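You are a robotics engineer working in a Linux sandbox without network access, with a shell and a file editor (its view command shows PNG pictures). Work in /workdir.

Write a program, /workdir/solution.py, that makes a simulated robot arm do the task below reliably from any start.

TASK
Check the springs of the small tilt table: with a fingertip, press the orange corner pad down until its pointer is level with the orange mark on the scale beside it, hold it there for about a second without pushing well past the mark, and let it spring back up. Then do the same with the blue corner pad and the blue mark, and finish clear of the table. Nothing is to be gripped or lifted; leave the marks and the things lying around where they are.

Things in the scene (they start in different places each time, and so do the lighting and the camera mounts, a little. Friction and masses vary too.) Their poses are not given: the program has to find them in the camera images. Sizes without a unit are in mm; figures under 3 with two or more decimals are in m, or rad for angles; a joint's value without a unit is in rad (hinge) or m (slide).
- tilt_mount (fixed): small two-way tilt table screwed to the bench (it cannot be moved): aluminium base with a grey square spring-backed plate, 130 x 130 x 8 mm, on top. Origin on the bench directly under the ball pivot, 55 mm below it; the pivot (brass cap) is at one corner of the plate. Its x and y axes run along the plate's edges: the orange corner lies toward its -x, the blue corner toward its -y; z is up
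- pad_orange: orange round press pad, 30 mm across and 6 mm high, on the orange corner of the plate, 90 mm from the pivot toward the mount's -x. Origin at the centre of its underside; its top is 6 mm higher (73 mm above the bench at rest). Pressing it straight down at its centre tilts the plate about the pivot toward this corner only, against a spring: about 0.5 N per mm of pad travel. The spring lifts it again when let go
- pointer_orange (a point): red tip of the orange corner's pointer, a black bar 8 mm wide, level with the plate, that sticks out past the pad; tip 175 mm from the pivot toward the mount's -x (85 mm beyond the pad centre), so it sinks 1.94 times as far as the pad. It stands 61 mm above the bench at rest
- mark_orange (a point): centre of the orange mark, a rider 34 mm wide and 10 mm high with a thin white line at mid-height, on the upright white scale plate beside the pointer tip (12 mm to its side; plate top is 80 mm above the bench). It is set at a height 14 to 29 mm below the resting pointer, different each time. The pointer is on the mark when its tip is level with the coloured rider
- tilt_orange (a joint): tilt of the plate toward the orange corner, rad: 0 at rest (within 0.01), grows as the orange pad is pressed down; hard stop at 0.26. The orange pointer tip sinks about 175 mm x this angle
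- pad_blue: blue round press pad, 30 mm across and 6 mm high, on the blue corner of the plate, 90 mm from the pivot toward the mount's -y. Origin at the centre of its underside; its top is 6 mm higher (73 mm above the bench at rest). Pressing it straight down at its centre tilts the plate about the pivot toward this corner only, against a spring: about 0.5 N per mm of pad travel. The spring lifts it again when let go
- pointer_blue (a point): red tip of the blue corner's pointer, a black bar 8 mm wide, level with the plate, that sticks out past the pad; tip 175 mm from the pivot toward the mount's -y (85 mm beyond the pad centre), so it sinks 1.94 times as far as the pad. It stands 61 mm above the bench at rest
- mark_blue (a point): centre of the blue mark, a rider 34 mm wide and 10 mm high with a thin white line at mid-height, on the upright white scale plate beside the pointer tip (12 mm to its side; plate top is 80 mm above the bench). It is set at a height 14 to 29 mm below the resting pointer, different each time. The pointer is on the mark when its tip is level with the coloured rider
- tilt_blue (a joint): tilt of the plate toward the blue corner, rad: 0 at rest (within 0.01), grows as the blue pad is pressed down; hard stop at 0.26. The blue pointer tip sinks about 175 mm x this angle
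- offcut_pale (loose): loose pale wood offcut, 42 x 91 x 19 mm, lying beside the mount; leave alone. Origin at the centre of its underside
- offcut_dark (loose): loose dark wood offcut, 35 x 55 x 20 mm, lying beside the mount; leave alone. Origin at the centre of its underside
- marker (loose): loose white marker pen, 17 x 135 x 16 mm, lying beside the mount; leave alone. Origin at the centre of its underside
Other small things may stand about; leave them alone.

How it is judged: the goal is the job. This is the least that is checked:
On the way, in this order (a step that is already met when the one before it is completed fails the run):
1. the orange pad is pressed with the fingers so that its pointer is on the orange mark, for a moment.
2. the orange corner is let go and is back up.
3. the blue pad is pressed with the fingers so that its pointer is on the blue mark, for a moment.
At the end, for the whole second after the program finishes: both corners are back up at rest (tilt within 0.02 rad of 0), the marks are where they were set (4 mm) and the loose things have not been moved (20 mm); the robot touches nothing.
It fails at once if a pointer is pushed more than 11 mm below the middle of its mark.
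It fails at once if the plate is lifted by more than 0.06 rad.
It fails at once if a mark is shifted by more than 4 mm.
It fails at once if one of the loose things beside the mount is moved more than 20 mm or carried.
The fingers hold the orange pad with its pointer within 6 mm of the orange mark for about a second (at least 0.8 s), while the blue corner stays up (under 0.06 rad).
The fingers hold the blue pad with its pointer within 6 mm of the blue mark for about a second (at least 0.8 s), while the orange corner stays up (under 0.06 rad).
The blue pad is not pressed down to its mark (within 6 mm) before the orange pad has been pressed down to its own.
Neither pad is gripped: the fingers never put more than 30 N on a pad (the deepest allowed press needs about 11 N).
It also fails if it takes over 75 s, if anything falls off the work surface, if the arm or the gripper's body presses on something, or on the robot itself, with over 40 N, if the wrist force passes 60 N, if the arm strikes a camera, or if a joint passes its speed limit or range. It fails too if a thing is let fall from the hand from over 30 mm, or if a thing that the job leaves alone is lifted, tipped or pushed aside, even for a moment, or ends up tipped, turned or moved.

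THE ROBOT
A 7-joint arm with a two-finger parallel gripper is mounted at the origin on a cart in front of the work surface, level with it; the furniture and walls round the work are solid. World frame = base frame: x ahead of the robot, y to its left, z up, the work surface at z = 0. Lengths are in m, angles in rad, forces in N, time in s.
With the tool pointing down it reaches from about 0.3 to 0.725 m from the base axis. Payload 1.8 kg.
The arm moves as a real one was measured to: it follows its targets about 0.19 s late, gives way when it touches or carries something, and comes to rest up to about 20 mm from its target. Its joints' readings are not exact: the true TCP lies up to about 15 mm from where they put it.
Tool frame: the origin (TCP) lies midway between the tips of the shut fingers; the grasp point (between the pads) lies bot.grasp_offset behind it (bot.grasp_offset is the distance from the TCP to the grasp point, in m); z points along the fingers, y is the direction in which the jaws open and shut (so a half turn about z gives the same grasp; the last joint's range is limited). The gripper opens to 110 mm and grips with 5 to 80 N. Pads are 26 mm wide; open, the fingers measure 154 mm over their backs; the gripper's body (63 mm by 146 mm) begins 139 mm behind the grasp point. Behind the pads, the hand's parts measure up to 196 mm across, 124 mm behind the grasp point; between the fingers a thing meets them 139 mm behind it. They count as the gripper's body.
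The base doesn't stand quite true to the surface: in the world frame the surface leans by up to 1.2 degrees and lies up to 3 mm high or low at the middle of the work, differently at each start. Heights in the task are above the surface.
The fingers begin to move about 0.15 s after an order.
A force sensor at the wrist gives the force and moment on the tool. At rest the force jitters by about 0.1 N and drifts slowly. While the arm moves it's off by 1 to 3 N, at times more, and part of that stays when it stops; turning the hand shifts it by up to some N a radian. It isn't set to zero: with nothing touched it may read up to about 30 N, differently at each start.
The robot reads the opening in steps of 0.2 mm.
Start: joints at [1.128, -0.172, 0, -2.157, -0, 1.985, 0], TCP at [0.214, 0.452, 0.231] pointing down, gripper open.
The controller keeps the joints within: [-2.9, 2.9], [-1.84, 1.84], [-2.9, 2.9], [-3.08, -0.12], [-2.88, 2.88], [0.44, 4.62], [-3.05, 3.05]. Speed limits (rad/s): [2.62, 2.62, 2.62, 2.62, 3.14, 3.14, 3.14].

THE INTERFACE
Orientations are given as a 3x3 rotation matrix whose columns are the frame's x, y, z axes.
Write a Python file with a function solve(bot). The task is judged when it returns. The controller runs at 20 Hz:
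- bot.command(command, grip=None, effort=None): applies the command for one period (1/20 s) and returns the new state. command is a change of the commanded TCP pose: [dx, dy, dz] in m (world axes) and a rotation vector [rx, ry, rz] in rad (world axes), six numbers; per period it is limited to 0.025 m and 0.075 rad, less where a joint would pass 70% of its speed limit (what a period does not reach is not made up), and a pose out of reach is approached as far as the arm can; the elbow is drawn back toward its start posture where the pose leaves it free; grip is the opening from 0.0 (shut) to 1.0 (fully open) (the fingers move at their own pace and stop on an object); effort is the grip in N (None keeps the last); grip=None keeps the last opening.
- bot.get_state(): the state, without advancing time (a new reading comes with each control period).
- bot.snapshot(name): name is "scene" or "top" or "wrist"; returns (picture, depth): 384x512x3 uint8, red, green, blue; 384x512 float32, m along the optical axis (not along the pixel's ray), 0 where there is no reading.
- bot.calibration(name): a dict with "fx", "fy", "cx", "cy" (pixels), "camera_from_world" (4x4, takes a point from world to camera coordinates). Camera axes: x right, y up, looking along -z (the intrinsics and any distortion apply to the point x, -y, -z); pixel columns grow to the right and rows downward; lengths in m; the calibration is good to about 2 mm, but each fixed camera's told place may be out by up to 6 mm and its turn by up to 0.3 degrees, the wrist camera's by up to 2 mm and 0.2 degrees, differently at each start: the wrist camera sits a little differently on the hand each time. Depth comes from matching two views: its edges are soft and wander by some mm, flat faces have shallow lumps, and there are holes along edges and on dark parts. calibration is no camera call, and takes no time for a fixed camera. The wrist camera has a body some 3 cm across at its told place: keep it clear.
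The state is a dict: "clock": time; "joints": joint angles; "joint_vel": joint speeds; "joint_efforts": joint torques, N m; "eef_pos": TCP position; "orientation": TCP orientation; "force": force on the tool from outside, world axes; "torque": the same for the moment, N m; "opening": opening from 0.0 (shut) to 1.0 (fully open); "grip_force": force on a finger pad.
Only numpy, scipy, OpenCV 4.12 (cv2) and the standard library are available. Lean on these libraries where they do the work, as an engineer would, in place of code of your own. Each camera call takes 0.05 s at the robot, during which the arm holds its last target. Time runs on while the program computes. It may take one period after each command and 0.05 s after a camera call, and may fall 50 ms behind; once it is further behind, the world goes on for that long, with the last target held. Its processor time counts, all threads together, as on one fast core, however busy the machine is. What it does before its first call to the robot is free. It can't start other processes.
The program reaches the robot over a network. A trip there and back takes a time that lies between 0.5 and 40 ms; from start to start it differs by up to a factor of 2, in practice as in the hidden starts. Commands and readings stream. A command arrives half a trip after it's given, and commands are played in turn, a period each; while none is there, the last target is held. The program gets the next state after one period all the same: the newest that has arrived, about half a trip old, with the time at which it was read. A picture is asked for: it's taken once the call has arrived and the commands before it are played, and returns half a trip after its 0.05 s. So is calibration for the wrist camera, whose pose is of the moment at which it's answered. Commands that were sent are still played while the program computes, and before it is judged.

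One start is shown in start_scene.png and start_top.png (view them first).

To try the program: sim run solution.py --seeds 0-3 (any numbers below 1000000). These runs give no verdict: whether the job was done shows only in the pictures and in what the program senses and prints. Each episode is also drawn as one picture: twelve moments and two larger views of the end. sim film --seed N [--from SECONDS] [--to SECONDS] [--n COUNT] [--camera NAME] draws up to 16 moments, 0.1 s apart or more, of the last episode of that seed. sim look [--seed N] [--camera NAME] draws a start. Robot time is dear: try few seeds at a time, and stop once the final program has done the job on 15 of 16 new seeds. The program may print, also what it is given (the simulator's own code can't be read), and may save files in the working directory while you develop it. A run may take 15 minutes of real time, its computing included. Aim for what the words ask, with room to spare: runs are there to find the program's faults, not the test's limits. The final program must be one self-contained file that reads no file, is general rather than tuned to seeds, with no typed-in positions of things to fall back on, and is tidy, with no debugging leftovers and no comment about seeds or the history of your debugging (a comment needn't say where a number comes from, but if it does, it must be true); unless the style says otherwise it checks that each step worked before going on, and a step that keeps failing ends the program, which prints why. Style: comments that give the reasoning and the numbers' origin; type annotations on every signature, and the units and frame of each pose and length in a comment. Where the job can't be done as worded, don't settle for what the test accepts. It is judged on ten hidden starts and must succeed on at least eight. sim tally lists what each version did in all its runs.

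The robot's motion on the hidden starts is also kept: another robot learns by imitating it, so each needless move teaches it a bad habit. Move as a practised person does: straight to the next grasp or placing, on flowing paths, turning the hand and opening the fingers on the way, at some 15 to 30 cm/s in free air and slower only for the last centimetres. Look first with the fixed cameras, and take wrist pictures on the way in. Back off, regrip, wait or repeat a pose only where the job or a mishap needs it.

View /workdir/start_scene.png

View /workdir/start_top.png

```bash
cd /workdir; ls -la; sim --help; sim run --help; sim look --help; sim film --help; python3 -c "import numpy,scipy,cv2;print(cv2.__version__)"; python3 -c "import matplotlib"; nproc
```

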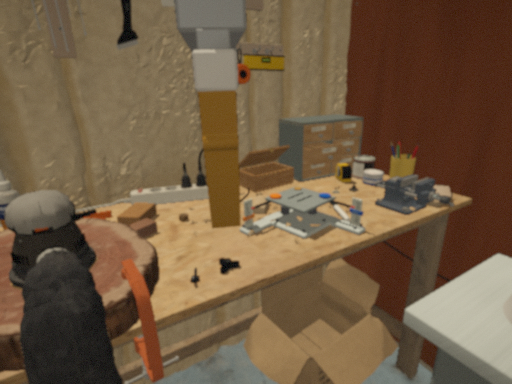

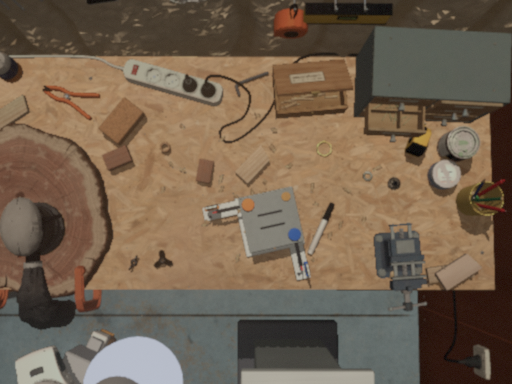

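```text
total 576
drwxr-xr-x  3 agent agent   4096 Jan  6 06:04 .
drwxr-xr-x 23 root  root    4096 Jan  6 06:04 ..
drwxr-xr-x  2 agent agent   4096 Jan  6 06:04 pics
-rw-r--r--  1 agent agent 307111 Jan  1  1970 start_scene.png
-rw-r--r--  1 agent agent 268811 Jan  1  1970 start_top.png
usage: sim [-h] {run,look,film,tally} ...

positional arguments:
  {run,look,film,tally}

options:
  -h, --help            show this help message and exit
usage: sim run [-h] [--seeds SEEDS] [--film] program

positional arguments:
  program

options:
  -h, --help     show this help message and exit
  --seeds SEEDS
  --film
usage: sim look [-h] [--seed SEED] [--camera CAMERA]

options:
  -h, --help       show this help message and exit
  --seed SEED
  --camera CAMERA
usage: sim film [-h] [--seed SEED] [--from START] [--to STOP] [--n N]
                [--camera CAMERA]

options:
  -h, --help       show this help message and exit
  --seed SEED
  --from START
  --to STOP
  --n N
  --camera CAMERA
4.12.0
4
Traceback (most recent call last):
  File "<string>", line 1, in <module>
    import matplotlib
ModuleNotFoundError: No module named 'matplotlib'
```

```bash
cd /workdir; for s in 0 1 2 3; do sim look --seed $s; done; sim look --seed 0 --camera wrist; ls pics; sim tally
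```

```text
picture: /workdir/pics/look_1.png
picture: /workdir/pics/look_2.png
picture: /workdir/pics/look_3.png
picture: /workdir/pics/look_4.png
picture: /workdir/pics/look_5.png
look_1.png
look_2.png
look_3.png
look_4.png
look_5.png
no runs yet
```

View /workdir/pics/look_1.png

View /workdir/pics/look_2.png

View /workdir/pics/look_5.png

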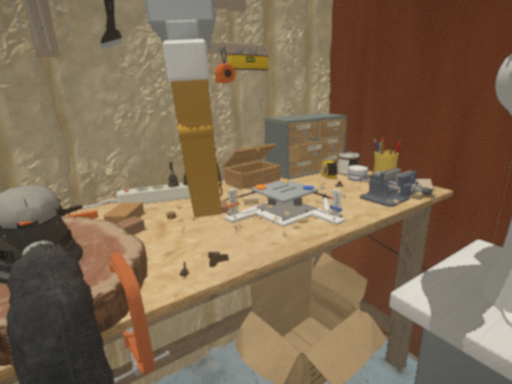

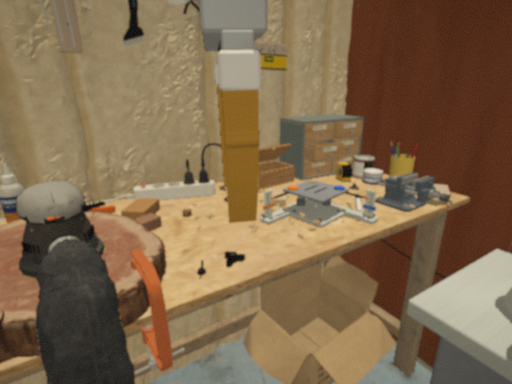

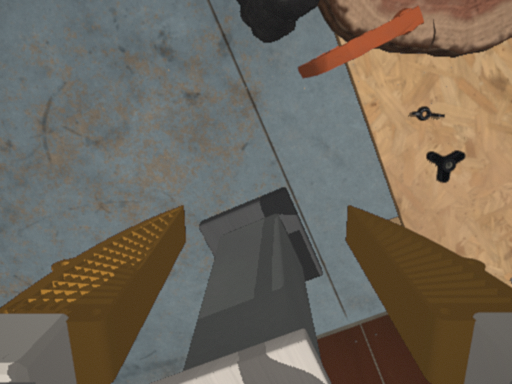

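```bash
cd /workdir; mkdir -p d; cat > cap.py <<'E'
import numpy as np, pickle, time
def solve(bot):
    o={'state':bot.get_state(),'go':bot.grasp_offset}
    for n in ('top','scene','wrist'):
        o[n]=bot.snapshot(n)+(bot.calibration(n),)
    print(o['state'],o['go'],[o[n][2] for n in ('top','scene','wrist')])
    pickle.dump(o,open('d/cap_%d.pkl'%(time.time()*1000),'wb'))
E
sim run cap.py --seeds 0-5 | cut -c1-300 | head -90; ls d
```

```text
seed 0: ran (1.58 s)
  peaks (forces smoothed over 0.04 s; joint_speed as a share of its limit): {'wrist_N': 0.05, 'joint_speed': 0.0}
  printed:
    {'clock': 0.0, 'joints': array([ 1.12799860e+00, -1.65868438e-01,  2.67599919e-06, -2.15658396e+00,
           -1.33181431e-07,  1.98530431e+00,  2.59721586e-06]), 'joint_vel': array([-7.89447199e-04, -6.58682649e-04, -5.88492055e-04, -4.25915216e-05,
            3.19218259e-04,  1.47343807e-03,  3.77256497e-04]), 'joint_efforts': array([-1.59606889e-01, -2.83642415e+01, -3.03665783e-01,  2.54835244e+01,
            7.34352014e-01,  2.68639599e+00, -2.36240220e-02]), 'eef_pos': array([0.21405356, 0.45139949, 0.22829428]), 'orientation': array([[ 4.28462683e-01,  9.03556504e-01, -2.31800000e-03],
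           [ 9.03543274e-01, -4.28468953e-01, -4.88955255e-03],
           [-5.41117804e-03,  5.77496190e-07, -9.99985359e-01]]), 'force': array([ 3.04794274,  5.86307061, -9.82095709]), 'torque': array([ 0.14487922, -0.18633046, -0.06753448]), 'grip_force': 0.0, 'opening': 1.0006153846153847} 0.0189 [{'fx': 569.5849818880985, 'fy': 569.5849818880985, 'cx': 247.
           [ 0.9957651 ,  0.00179749,  0.09191642, -0.58851275],
           [-0.09189526, -0.00955704,  0.99572281, -1.3319954 ],
           [ 0.        ,  0.        ,  0.        ,  1.        ]])}, {'fx': 313.3497894211277, 'fy': 313.3497894211277, 'cx': 260.24953854126943, 'cy': 190.82116072817922, 'camera_from_world': array([[-0.56715894, -0.82283506, -0.03568206,  0.42791842],
           [ 0.25178406, -0.21447243,  0.94371943, -0.17464177],
           [-0.78417825,  0.52625473,  0.32881671, -0.49235805],
           [ 0.        ,  0.        ,  0.        ,  1.        ]])}, {'fx': 342.5092591269044, 'fy': 342.5092591269044, 'cx': 261.5599378083708, 'cy': 183.59017191323397, 'camera_from_world': array([[ 9.03263117e-01, -4.29087019e-01, -2.66695602e-04,
             2.44415154e-03],
           [ 4.14738717e-01,  8.73217822e-01, -2.55895353e-01,
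            -4.50765293e-01],
           [ 1.10034257e-01,  2.31030225e-01,  9.66704452e-01,
            -5.83253962e-01],
           [ 0.00000000e+00,  0.00000000e+00,  0.00000000e+00,
             1.00000000e+00]])}]
seed 1: ran (1.58 s)
  peaks (forces smoothed over 0.04 s; joint_speed as a share of its limit): {'wrist_N': 0.05, 'joint_speed': 0.0}
  printed:
    {'clock': 0.0, 'joints': array([ 1.12800051e+00, -1.65809133e-01, -7.98628631e-06, -2.15657192e+00,
            5.62830513e-07,  1.98531882e+00, -7.48457400e-07]), 'joint_vel': array([-5.98035291e-04, -1.59063091e-04,  6.54475926e-04,  8.52025847e-04,
            3.94149929e-04,  9.15457009e-04,  2.81245810e-05]), 'joint_efforts': array([-4.24306817e-01, -2.78258113e+01, -6.05638682e-01,  2.56294164e+01,
            7.41587028e-01,  2.75110351e+00, -2.47170969e-02]), 'eef_pos': array([0.21405882, 0.45140145, 0.22827157]), 'orientation': array([[ 4.28467609e-01,  9.03554126e-01, -2.33424754e-03],
           [ 9.03540742e-01, -4.28473967e-01, -4.91811182e-03],
           [-5.44394454e-03, -1.83613649e-06, -9.99985182e-01]]), 'force': array([ 0.87446886, -5.58592508, -2.53237186]), 'torque': array([-0.06126194,  0.0167452 , -0.06900469]), 'grip_force': 0.0, 'opening': 1.0006153846153847} 0.0189 [{'fx': 569.5849818880985, 'fy': 569.5849818880985, 'cx': 247.
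           [ 0.99850614, -0.01880558,  0.05130149, -0.55204049],
           [-0.05116427,  0.00770711,  0.99866051, -1.3507607 ],
           [ 0.        ,  0.        ,  0.        ,  1.        ]])}, {'fx': 313.3497894211277, 'fy': 313.3497894211277, 'cx': 260.24953854126943, 'cy': 190.82116072817922, 'camera_from_world': array([[-0.53500321, -0.84483734,  0.00463066,  0.46058933],
           [ 0.28899193, -0.17785164,  0.94066597, -0.1981485 ],
           [-0.79388616,  0.50459753,  0.33930237, -0.48040652],
           [ 0.        ,  0.        ,  0.        ,  1.        ]])}, {'fx': 342.5092591269044, 'fy': 342.5092591269044, 'cx': 261.5599378083708, 'cy': 183.59017191323397, 'camera_from_world': array([[ 9.03259660e-01, -4.29094295e-01, -2.67836743e-04,
             2.44582237e-03],
           [ 4.14741739e-01,  8.73206736e-01, -2.55928285e-01,
            -4.50762400e-01],
           [ 1.10051244e-01,  2.31058613e-01,  9.66695733e-01,
            -5.83248157e-01],
           [ 0.00000000e+00,  0.00000000e+00,  0.00000000e+00,
             1.00000000e+00]])}]
seed 2: ran (1.55 s)
  peaks (forces smoothed over 0.04 s; joint_speed as a share of its limit): {'wrist_N': 0.05, 'joint_speed': 0.0}
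  printed:
    {'clock': 0.0, 'joints': array([ 1.12800276e+00, -1.65879722e-01,  1.54602324e-06, -2.15658808e+00,
           -1.41969970e-06,  1.98531185e+00,  4.98157580e-07]), 'joint_vel': array([ 7.88891432e-04, -2.59831019e-05, -7.26196254e-05, -7.14711176e-04,
            2.57899593e-04,  2.82541638e-04, -1.83266541e-04]), 'joint_efforts': array([ -0.09404901, -28.48055101,  -0.24664133,  25.45362996,
             0.74227143,   2.6742597 ,  -0.04460485]), 'eef_pos': array([0.21405336, 0.45140184, 0.22829863]), 'orientation': array([[ 4.28457598e-01,  9.03558934e-01, -2.31079672e-03],
           [ 9.03545773e-01, -4.28463830e-01, -4.87671346e-03],
           [-5.39649083e-03,  1.55433073e-06, -9.99985439e-01]]), 'force': array([-0.22784277, -2.13147197, -8.4271455 ]), 'torque': array([ 0.07938725,  0.11541715, -0.03221008]), 'grip_force': 0.0, 'opening': 1.0006153846153847} 0.0189 [{'fx': 569.5849818880985, 'fy': 569.5849818880985, 'cx': 247.
           [ 0.99525805, -0.03098645,  0.09220226, -0.5668102 ],
           [-0.09274672, -0.01661558,  0.99555109, -1.35270885],
           [ 0.        ,  0.        ,  0.        ,  1.        ]])}, {'fx': 313.3497894211277, 'fy': 313.3497894211277, 'cx': 260.24953854126943, 'cy': 190.82116072817922, 'camera_from_world': array([[-0.54730962, -0.8368443 , -0.01199201,  0.42550961],
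           [ 0.27656619, -0.19436522,  0.94113405, -0.18504065],
           [-0.78991349,  0.51177513,  0.3378208 , -0.49306869],
           [ 0.        ,  0.        ,  0.        ,  1.        ]])}, {'fx': 342.5092591269044, 'fy': 342.5092591269044, 'cx': 261.5599378083708, 'cy': 183.59017191323397, 'camera_from_world': array([[ 9.03263214e-01, -4.29086816e-01, -2.66546560e-04,
             2.44880696e-03],
           [ 4.14739669e-01,  8.73220240e-01, -2.55885558e-01,
            -4.50768323e-01],
           [ 1.10029873e-01,  2.31021464e-01,  9.66707045e-01,
            -5.83252511e-01],
           [ 0.00000000e+00,  0.00000000e+00,  0.00000000e+00,
             1.00000000e+00]])}]
seed 3: ran (1.55 s)
  peaks (forces smoothed over 0.04 s; joint_speed as a share of its limit): {'wrist_N': 0.07, 'joint_speed': 0.0}
  printed:
    {'clock': 0.0, 'joints': array([ 1.12800891e+00, -1.65877842e-01, -3.05957764e-05, -2.15658692e+00,
            2.96173497e-06,  1.98530835e+00,  8.80953197e-07]), 'joint_vel': array([-0.00014227,  0.00026496, -0.00058124, -0.00077003, -0.00046379,
            0.0006997 ,  0.00021672]), 'joint_efforts': array([ 4.24618721e-01, -2.84600966e+01,  3.41872904e-01,  2.54354100e+01,
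            7.73515699e-01,  2.68539720e+00, -2.05778087e-02]), 'eef_pos': array([0.21406288, 0.45139631, 0.22829794]), 'orientation': array([[ 4.28482593e-01,  9.03547055e-01, -2.32114581e-03],
           [ 9.03533895e-01, -4.28488880e-01, -4.87646956e-03],
           [-5.40070488e-03, -7.75159418e-06, -9.99985416e-01]]), 'force': array([ 2.76633437, -0.00795923,  0.26452052]), 'torque': array([ 5.21929748e-05, -3.94198456e-02, -2.10514613e-02]), 'grip_force': 0.0, 'opening': 1.0006153846153847} 0.0189 [{'fx': 569.5849818880985, 'fy': 569.5849818880985
           [ 0.99538413, -0.01320955,  0.09505755, -0.56479744],
           [-0.09517105, -0.0082463 ,  0.99542678, -1.34450298],
           [ 0.        ,  0.        ,  0.        ,  1.        ]])}, {'fx': 313.3497894211277, 'fy': 313.3497894211277, 'cx': 260.24953854126943, 'cy': 190.82116072817922, 'camera_from_world': array([[-0.52892691, -0.84862915,  0.00805489,  0.44178294],
           [ 0.26718091, -0.15750282,  0.95068776, -0.19800822],
           [-0.80551268,  0.50499646,  0.31004499, -0.48165026],
           [ 0.        ,  0.        ,  0.        ,  1.        ]])}, {'fx': 342.5092591269044, 'fy': 342.5092591269044, 'cx': 261.5599378083708, 'cy': 183.59017191323397, 'camera_from_world': array([[ 9.03253750e-01, -4.29106734e-01, -2.71618637e-04,
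             2.44731956e-03],
           [ 4.14757573e-01,  8.73211272e-01, -2.55887141e-01,
            -4.50767771e-01],
           [ 1.10040076e-01,  2.31018364e-01,  9.66706624e-01,
            -5.83254323e-01],
           [ 0.00000000e+00,  0.00000000e+00,  0.00000000e+00,
             1.00000000e+00]])}]
seed 4: ran (1.58 s)
  peaks (forces smoothed over 0.04 s; joint_speed as a share of its limit): {'wrist_N': 0.04, 'joint_speed': 0.0}
cap_1799215524028.pkl
cap_1799215524062.pkl
cap_1799215524163.pkl
cap_1799215524175.pkl
cap_1799215530060.pkl
cap_1799215530472.pkl
```

```bash
cd /workdir; cat > v.py <<'E'
import numpy as np,pickle,glob,cv2
np.set_printoptions(precision=4,suppress=True)
T=[];S=[];D=[]
def cloud(d,c):
    v,u=np.mgrid[:384,:512]
    p=np.stack([(u-c['cx'])/c['fx']*d,-(v-c['cy'])/c['fy']*d,-d],-1)
    M=np.linalg.inv(c['camera_from_world']);return p@M[:3,:3].T+M[:3,3]
for f in sorted(glob.glob('d/cap*')):
    o=pickle.load(open(f,'rb'))
    im,d,c=o['top']
    print(c.keys(),[np.linalg.inv(o[n][2]['camera_from_world'])[:3,3] for n in('top','scene')])
    T.append(cv2.resize(im[150:310,170:370,::-1],None,fx=3,fy=3,interpolation=cv2.INTER_CUBIC))
    z=cloud(d,c)[...,2]; z[d==0]=-1
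    D.append(cv2.resize(cv2.applyColorMap(np.clip((z[150:310,170:370]+.02)/.12*255,0,255).astype('u1'),cv2.COLORMAP_JET),None,fx=3,fy=3,interpolation=0))
    S.append(cv2.resize(o['scene'][0][160:260,220:400,::-1],None,fx=4,fy=4,interpolation=cv2.INTER_CUBIC))
g=lambda L,n:np.vstack([np.hstack(L[i:i+n]) for i in range(0,6,n)])
cv2.imwrite('t.png',g(T,3));cv2.imwrite('s.png',g(S,2));cv2.imwrite('dd.png',g(D,3))
s=o['state'];W=np.eye(4);W[:3,:3]=s['orientation'];W[:3,3]=s['eef_pos']
print(np.linalg.inv(W)@np.linalg.inv(o['wrist'][2]['camera_from_world']));print(o['top'][2])
E
python3 v.py
```

View /workdir/t.png

View /workdir/s.png

View /workdir/dd.png

```text
dict_keys(['fx', 'fy', 'cx', 'cy', 'camera_from_world']) [array([0.4632, 0.1573, 1.382 ]), array([-0.0994,  0.5738,  0.342 ])]
dict_keys(['fx', 'fy', 'cx', 'cy', 'camera_from_world']) [array([0.4438, 0.135 , 1.4024]), array([-0.1054,  0.5725,  0.3458])]
dict_keys(['fx', 'fy', 'cx', 'cy', 'camera_from_world']) [array([0.4363, 0.146 , 1.3936]), array([-0.1014,  0.587 ,  0.334 ])]
dict_keys(['fx', 'fy', 'cx', 'cy', 'camera_from_world']) [array([0.4852, 0.1635, 1.3762]), array([-0.0777,  0.5963,  0.3473])]
dict_keys(['fx', 'fy', 'cx', 'cy', 'camera_from_world']) [array([0.4808, 0.1651, 1.3754]), array([-0.0839,  0.601 ,  0.3679])]
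dict_keys(['fx', 'fy', 'cx', 'cy', 'camera_from_world']) [array([0.4396, 0.1363, 1.4003]), array([-0.0925,  0.5994,  0.3427])]
[[-0.0007  0.9681  0.2507  0.0842]
 [ 1.      0.0006  0.0004 -0.0019]
 [ 0.0003  0.2507 -0.9681 -0.2207]
 [ 0.      0.      0.      1.    ]]
{'fx': 569.5849818880985, 'fy': 569.5849818880985, 'cx': 247.96924466168372, 'cy': 195.02229392954064, 'camera_from_world': array([[-0.0198, -0.9997, -0.0151,  0.1662],
       [ 0.9948, -0.0212,  0.0995, -0.5738],
       [-0.0998, -0.0131,  0.9949, -1.3476],
       [ 0.    ,  0.    ,  0.    ,  1.    ]])}
```

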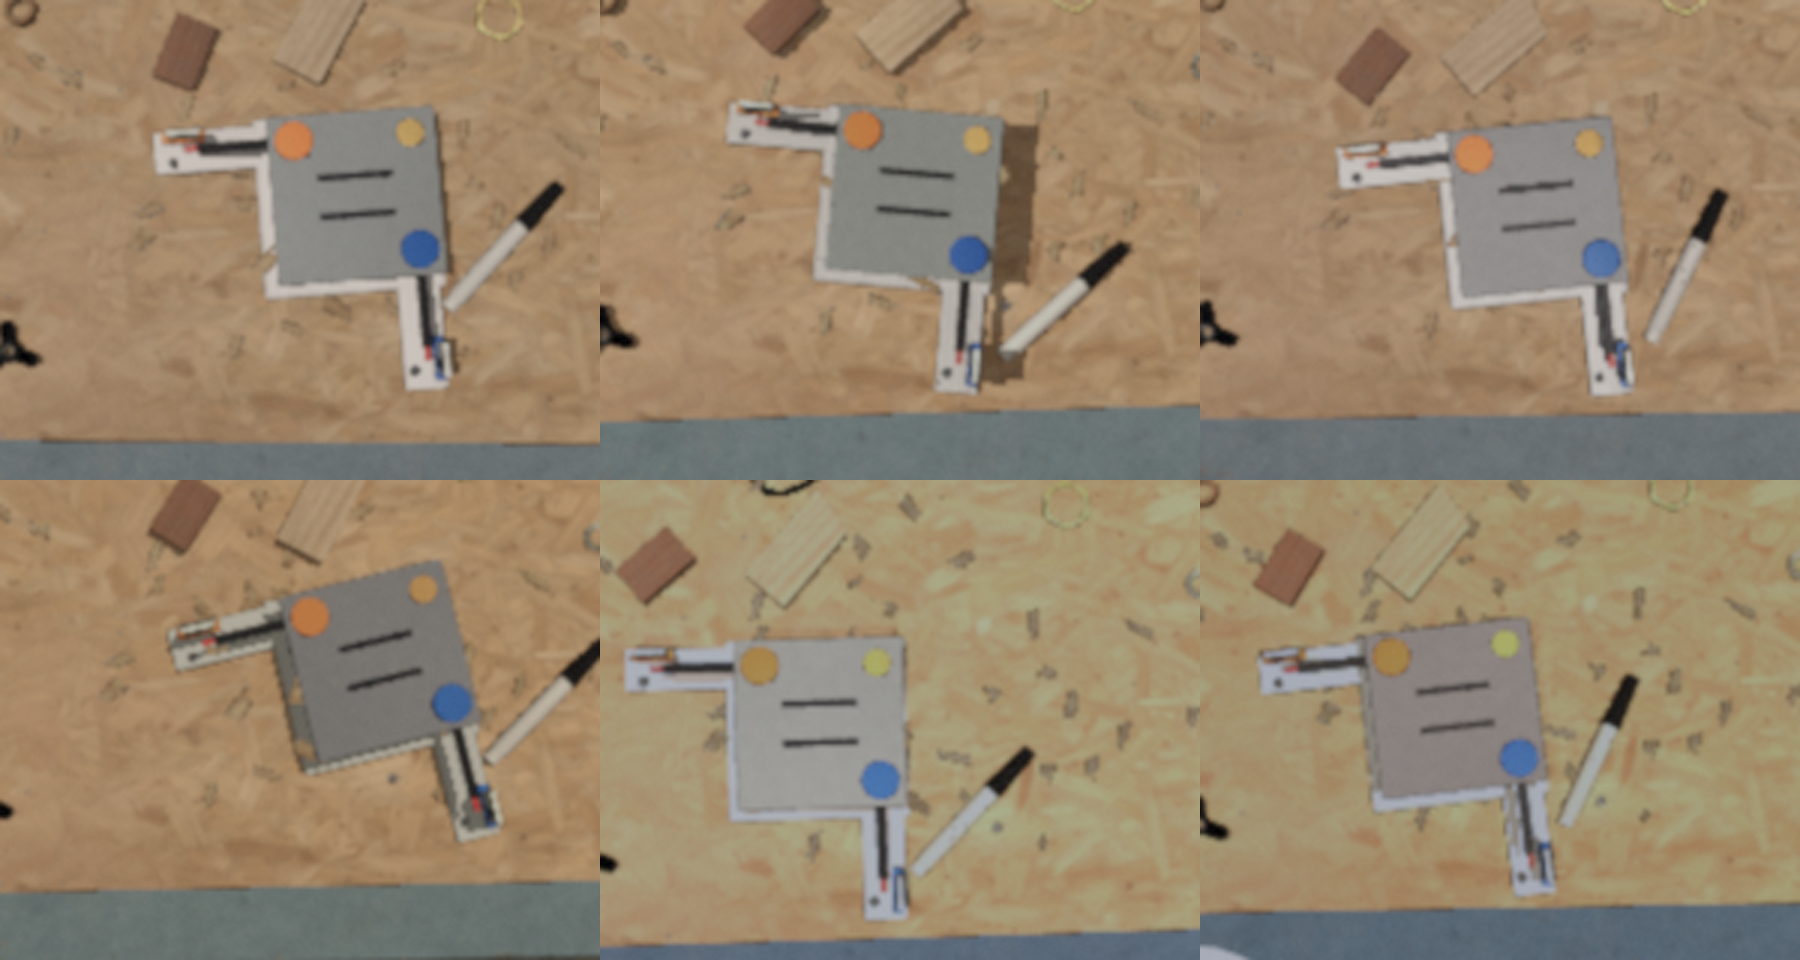

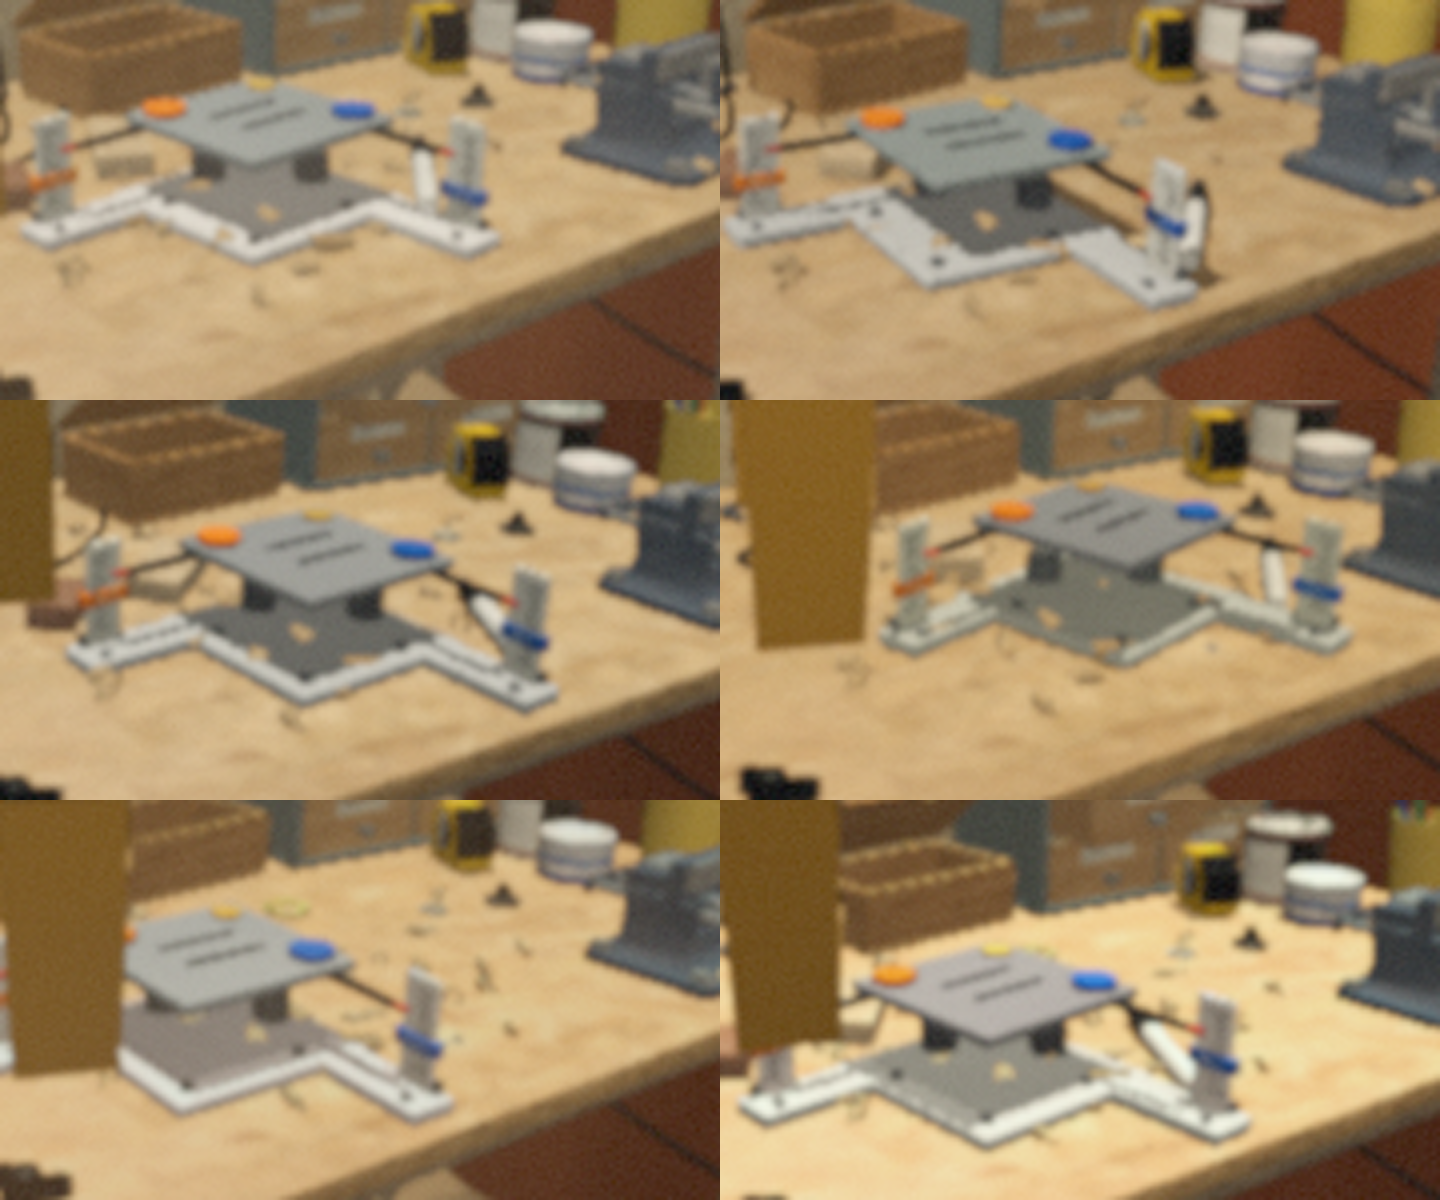

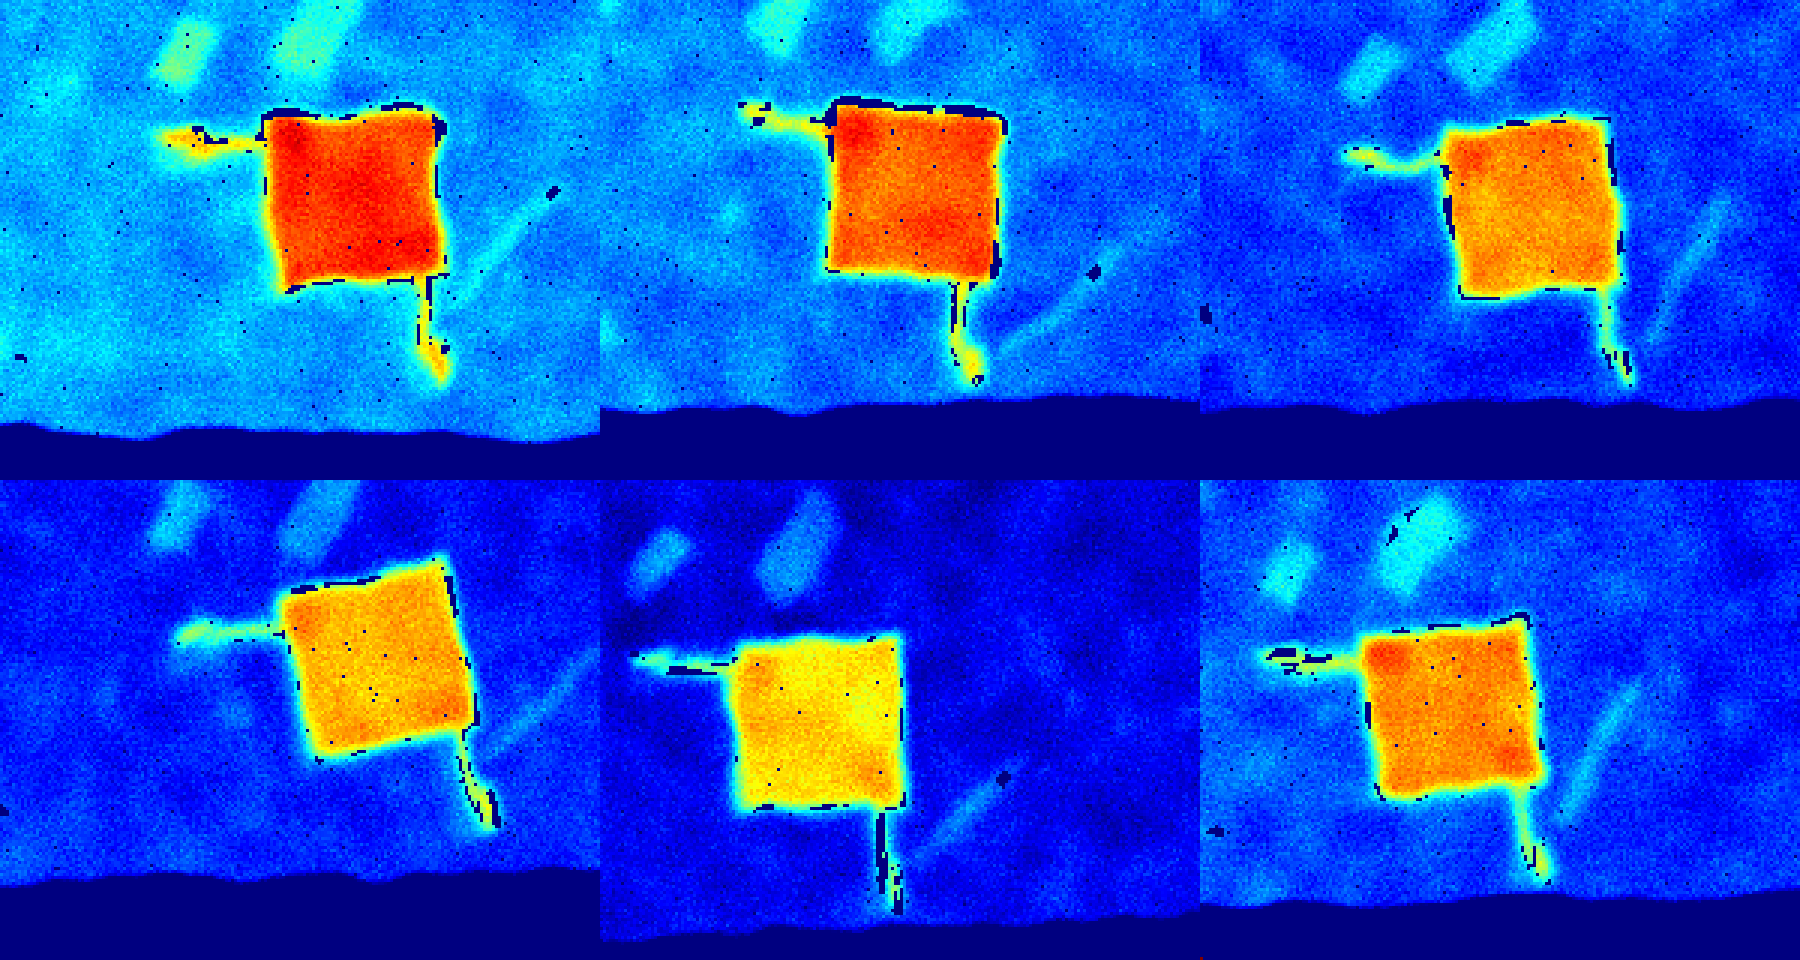

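```bash
cd /workdir; cat > ex.py <<'E'
import numpy as np, pickle, time, cv2
from scipy.spatial.transform import Rotation as Rot
def rays(c,uv):
    uv=np.asarray(uv,float);M=np.linalg.inv(c['camera_from_world'])
    p=np.stack([(uv[...,0]-c['cx'])/c['fx'],-(uv[...,1]-c['cy'])/c['fy'],-np.ones(uv.shape[:-1])],-1)
    return M[:3,3],p@M[:3,:3].T
def find(im,d,c):
    v,u=np.mgrid[:384,:512];o,r=rays(c,np.stack([u,v],-1));P=o+r*d[...,None]
    f=im.astype(float);ch=(f[...,0]-f[...,2])/(f.sum(-1)+1)
    hi=(P[...,2]>.045)&(P[...,2]<.1)&(d>0)
    def bl(m):
        m=cv2.morphologyEx(cv2.morphologyEx(m.astype('u1'),cv2.MORPH_CLOSE,np.ones((3,3))),cv2.MORPH_OPEN,np.ones((5,5)))
        n,l,s,ce=cv2.connectedComponentsWithStats(m);out=[]
        for i in range(1,n):
            if 70<s[i,4]<230:
                o,r=rays(c,ce[i]);out.append(o+r*(.073-o[2])/r[2])
        return out
    B=bl(hi&(ch<-.15));O=bl(hi&(ch>.2))
    return min(((a,b) for a in O for b in B),key=lambda p:abs(np.linalg.norm(p[0]-p[1])-.1273))
def solve(bot):
    L=[];I=[]
    s=bot.get_state();cmd=s['eef_pos'].copy();R=s['orientation'].copy()
    def snap(n,tag):
        t=bot.get_state()['clock'];a=bot.snapshot(n);s2=bot.get_state();c=bot.calibration(n);I.append((n,tag,t,a[0],a[1],c,s2,bot.get_state()));return a+(c,)
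    def step(p,rv=(0,0,0)):
        nonlocal cmd
        s=bot.command(list(p-cmd)+list(rv),grip=0.,effort=20);cmd=p.copy();L.append((cmd,s));return s
    def go(p,T,rv=np.zeros(3)):
        a=cmd.copy();n=int(T*20);l=0
        for i in range(1,n+1):
            t=i/n;k=t**3*(10-15*t+6*t*t);step(a+(p-a)*k,rv*(k-l));l=k
    def wait(T):
        for i in range(int(T*20)):s=step(cmd)
        return s
    po,pb=find(*snap('top','start'));print(po,pb)
    Rg=np.array([[1,0,0],[0,-1,0],[0,0,-1.]])
    rv=Rot.from_matrix(Rg@R.T).as_rotvec()
    for nm,p in(('o',po),('b',pb)):
        go(p+[0,0,.05],2.4 if nm=='o' else 1.2,rv);rv=rv*0
        s=wait(.8);print('err',s['eef_pos']-cmd)
        im,d,c=snap('wrist',nm+'hover');snap('scene',nm+'hover');snap('scene',nm+'hover')
        f=im.astype(float);ch=(f[...,0]-f[...,2])/(f.sum(-1)+1)
        v,u=np.mgrid[:384,:512];o,r=rays(c,np.stack([u,v],-1));P=o+r*d[...,None]
        m=(np.linalg.norm(P[...,:2]-p[:2],axis=-1)<.035)&(abs(P[...,2]-.073)<.022)&((ch>.2) if nm=='o' else (ch<-.15))
        q=np.median(P[m],0);print('wrist',q,m.sum())
        go(cmd+q+[0,0,.012]-s['eef_pos'],.8);s=wait(.5);print('err2',s['eef_pos']-q)
        f0=s['force'][2]
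        for i in range(60):
            snap('scene',nm+'press')
            if i%3==0:snap('wrist',nm+'press')
            s=step(cmd-[0,0,.001])
            if s['force'][2]-f0>4.2 or s['eef_pos'][2]<q[2]-.011:break
        wait(.8);snap('scene',nm+'hold');snap('wrist',nm+'hold')
        go(cmd+[0,0,.06],.8)
    wait(.5)
    pickle.dump((L,I),open('d/ex_%d.pkl'%(time.time()*1000),'wb'))
E
sim run ex.py --seeds 0; ls d pics
```

```text
seed 0: stopped at 24.34 s: the program stopped with an error, or used up its computing time (24.34 s)
  peaks (forces smoothed over 0.04 s; joint_speed as a share of its limit): {'wrist_N': 4.94, 'joint_speed': 0.22}
  printed:
    Traceback (most recent call last):
      File "/workdir/ex.py", line 56, in solve
        pickle.dump((L,I),open('d/ex_%d.pkl'%(time.time()*1000),'wb'))
        ~~~~~~~~~~~^^^^^^^^^^^^^^^^^^^^^^^^^^^^^^^^^^^^^^^^^^^^^^^^^^^
    OSError: [Errno 27] File too large
    [0.58069679 0.12487538 0.073     ] [0.4979132  0.02846646 0.073     ]
    err [-0.00535862 -0.00062153 -0.00281199]
    wrist [0.58852184 0.12265939 0.08241217] 1052
    err2 [-0.00232822  0.00163302  0.01272821]
    err [ 0.00117432  0.00526992 -0.00347003]
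    wrist [0.50686362 0.02318007 0.08067563] 929
    err2 [-0.00449266 -0.00125644  0.01511074]
seed 0 drawn, picture: /workdir/pics/film_7_0.png
1 run
d:
cap_1799215524028.pkl
cap_1799215524062.pkl
cap_1799215524163.pkl
cap_1799215524175.pkl
cap_1799215530060.pkl
cap_1799215530472.pkl
ex_1799215698308.pkl

pics:
film_7_0.png
look_1.png
look_2.png
look_3.png
look_4.png
look_5.png
```

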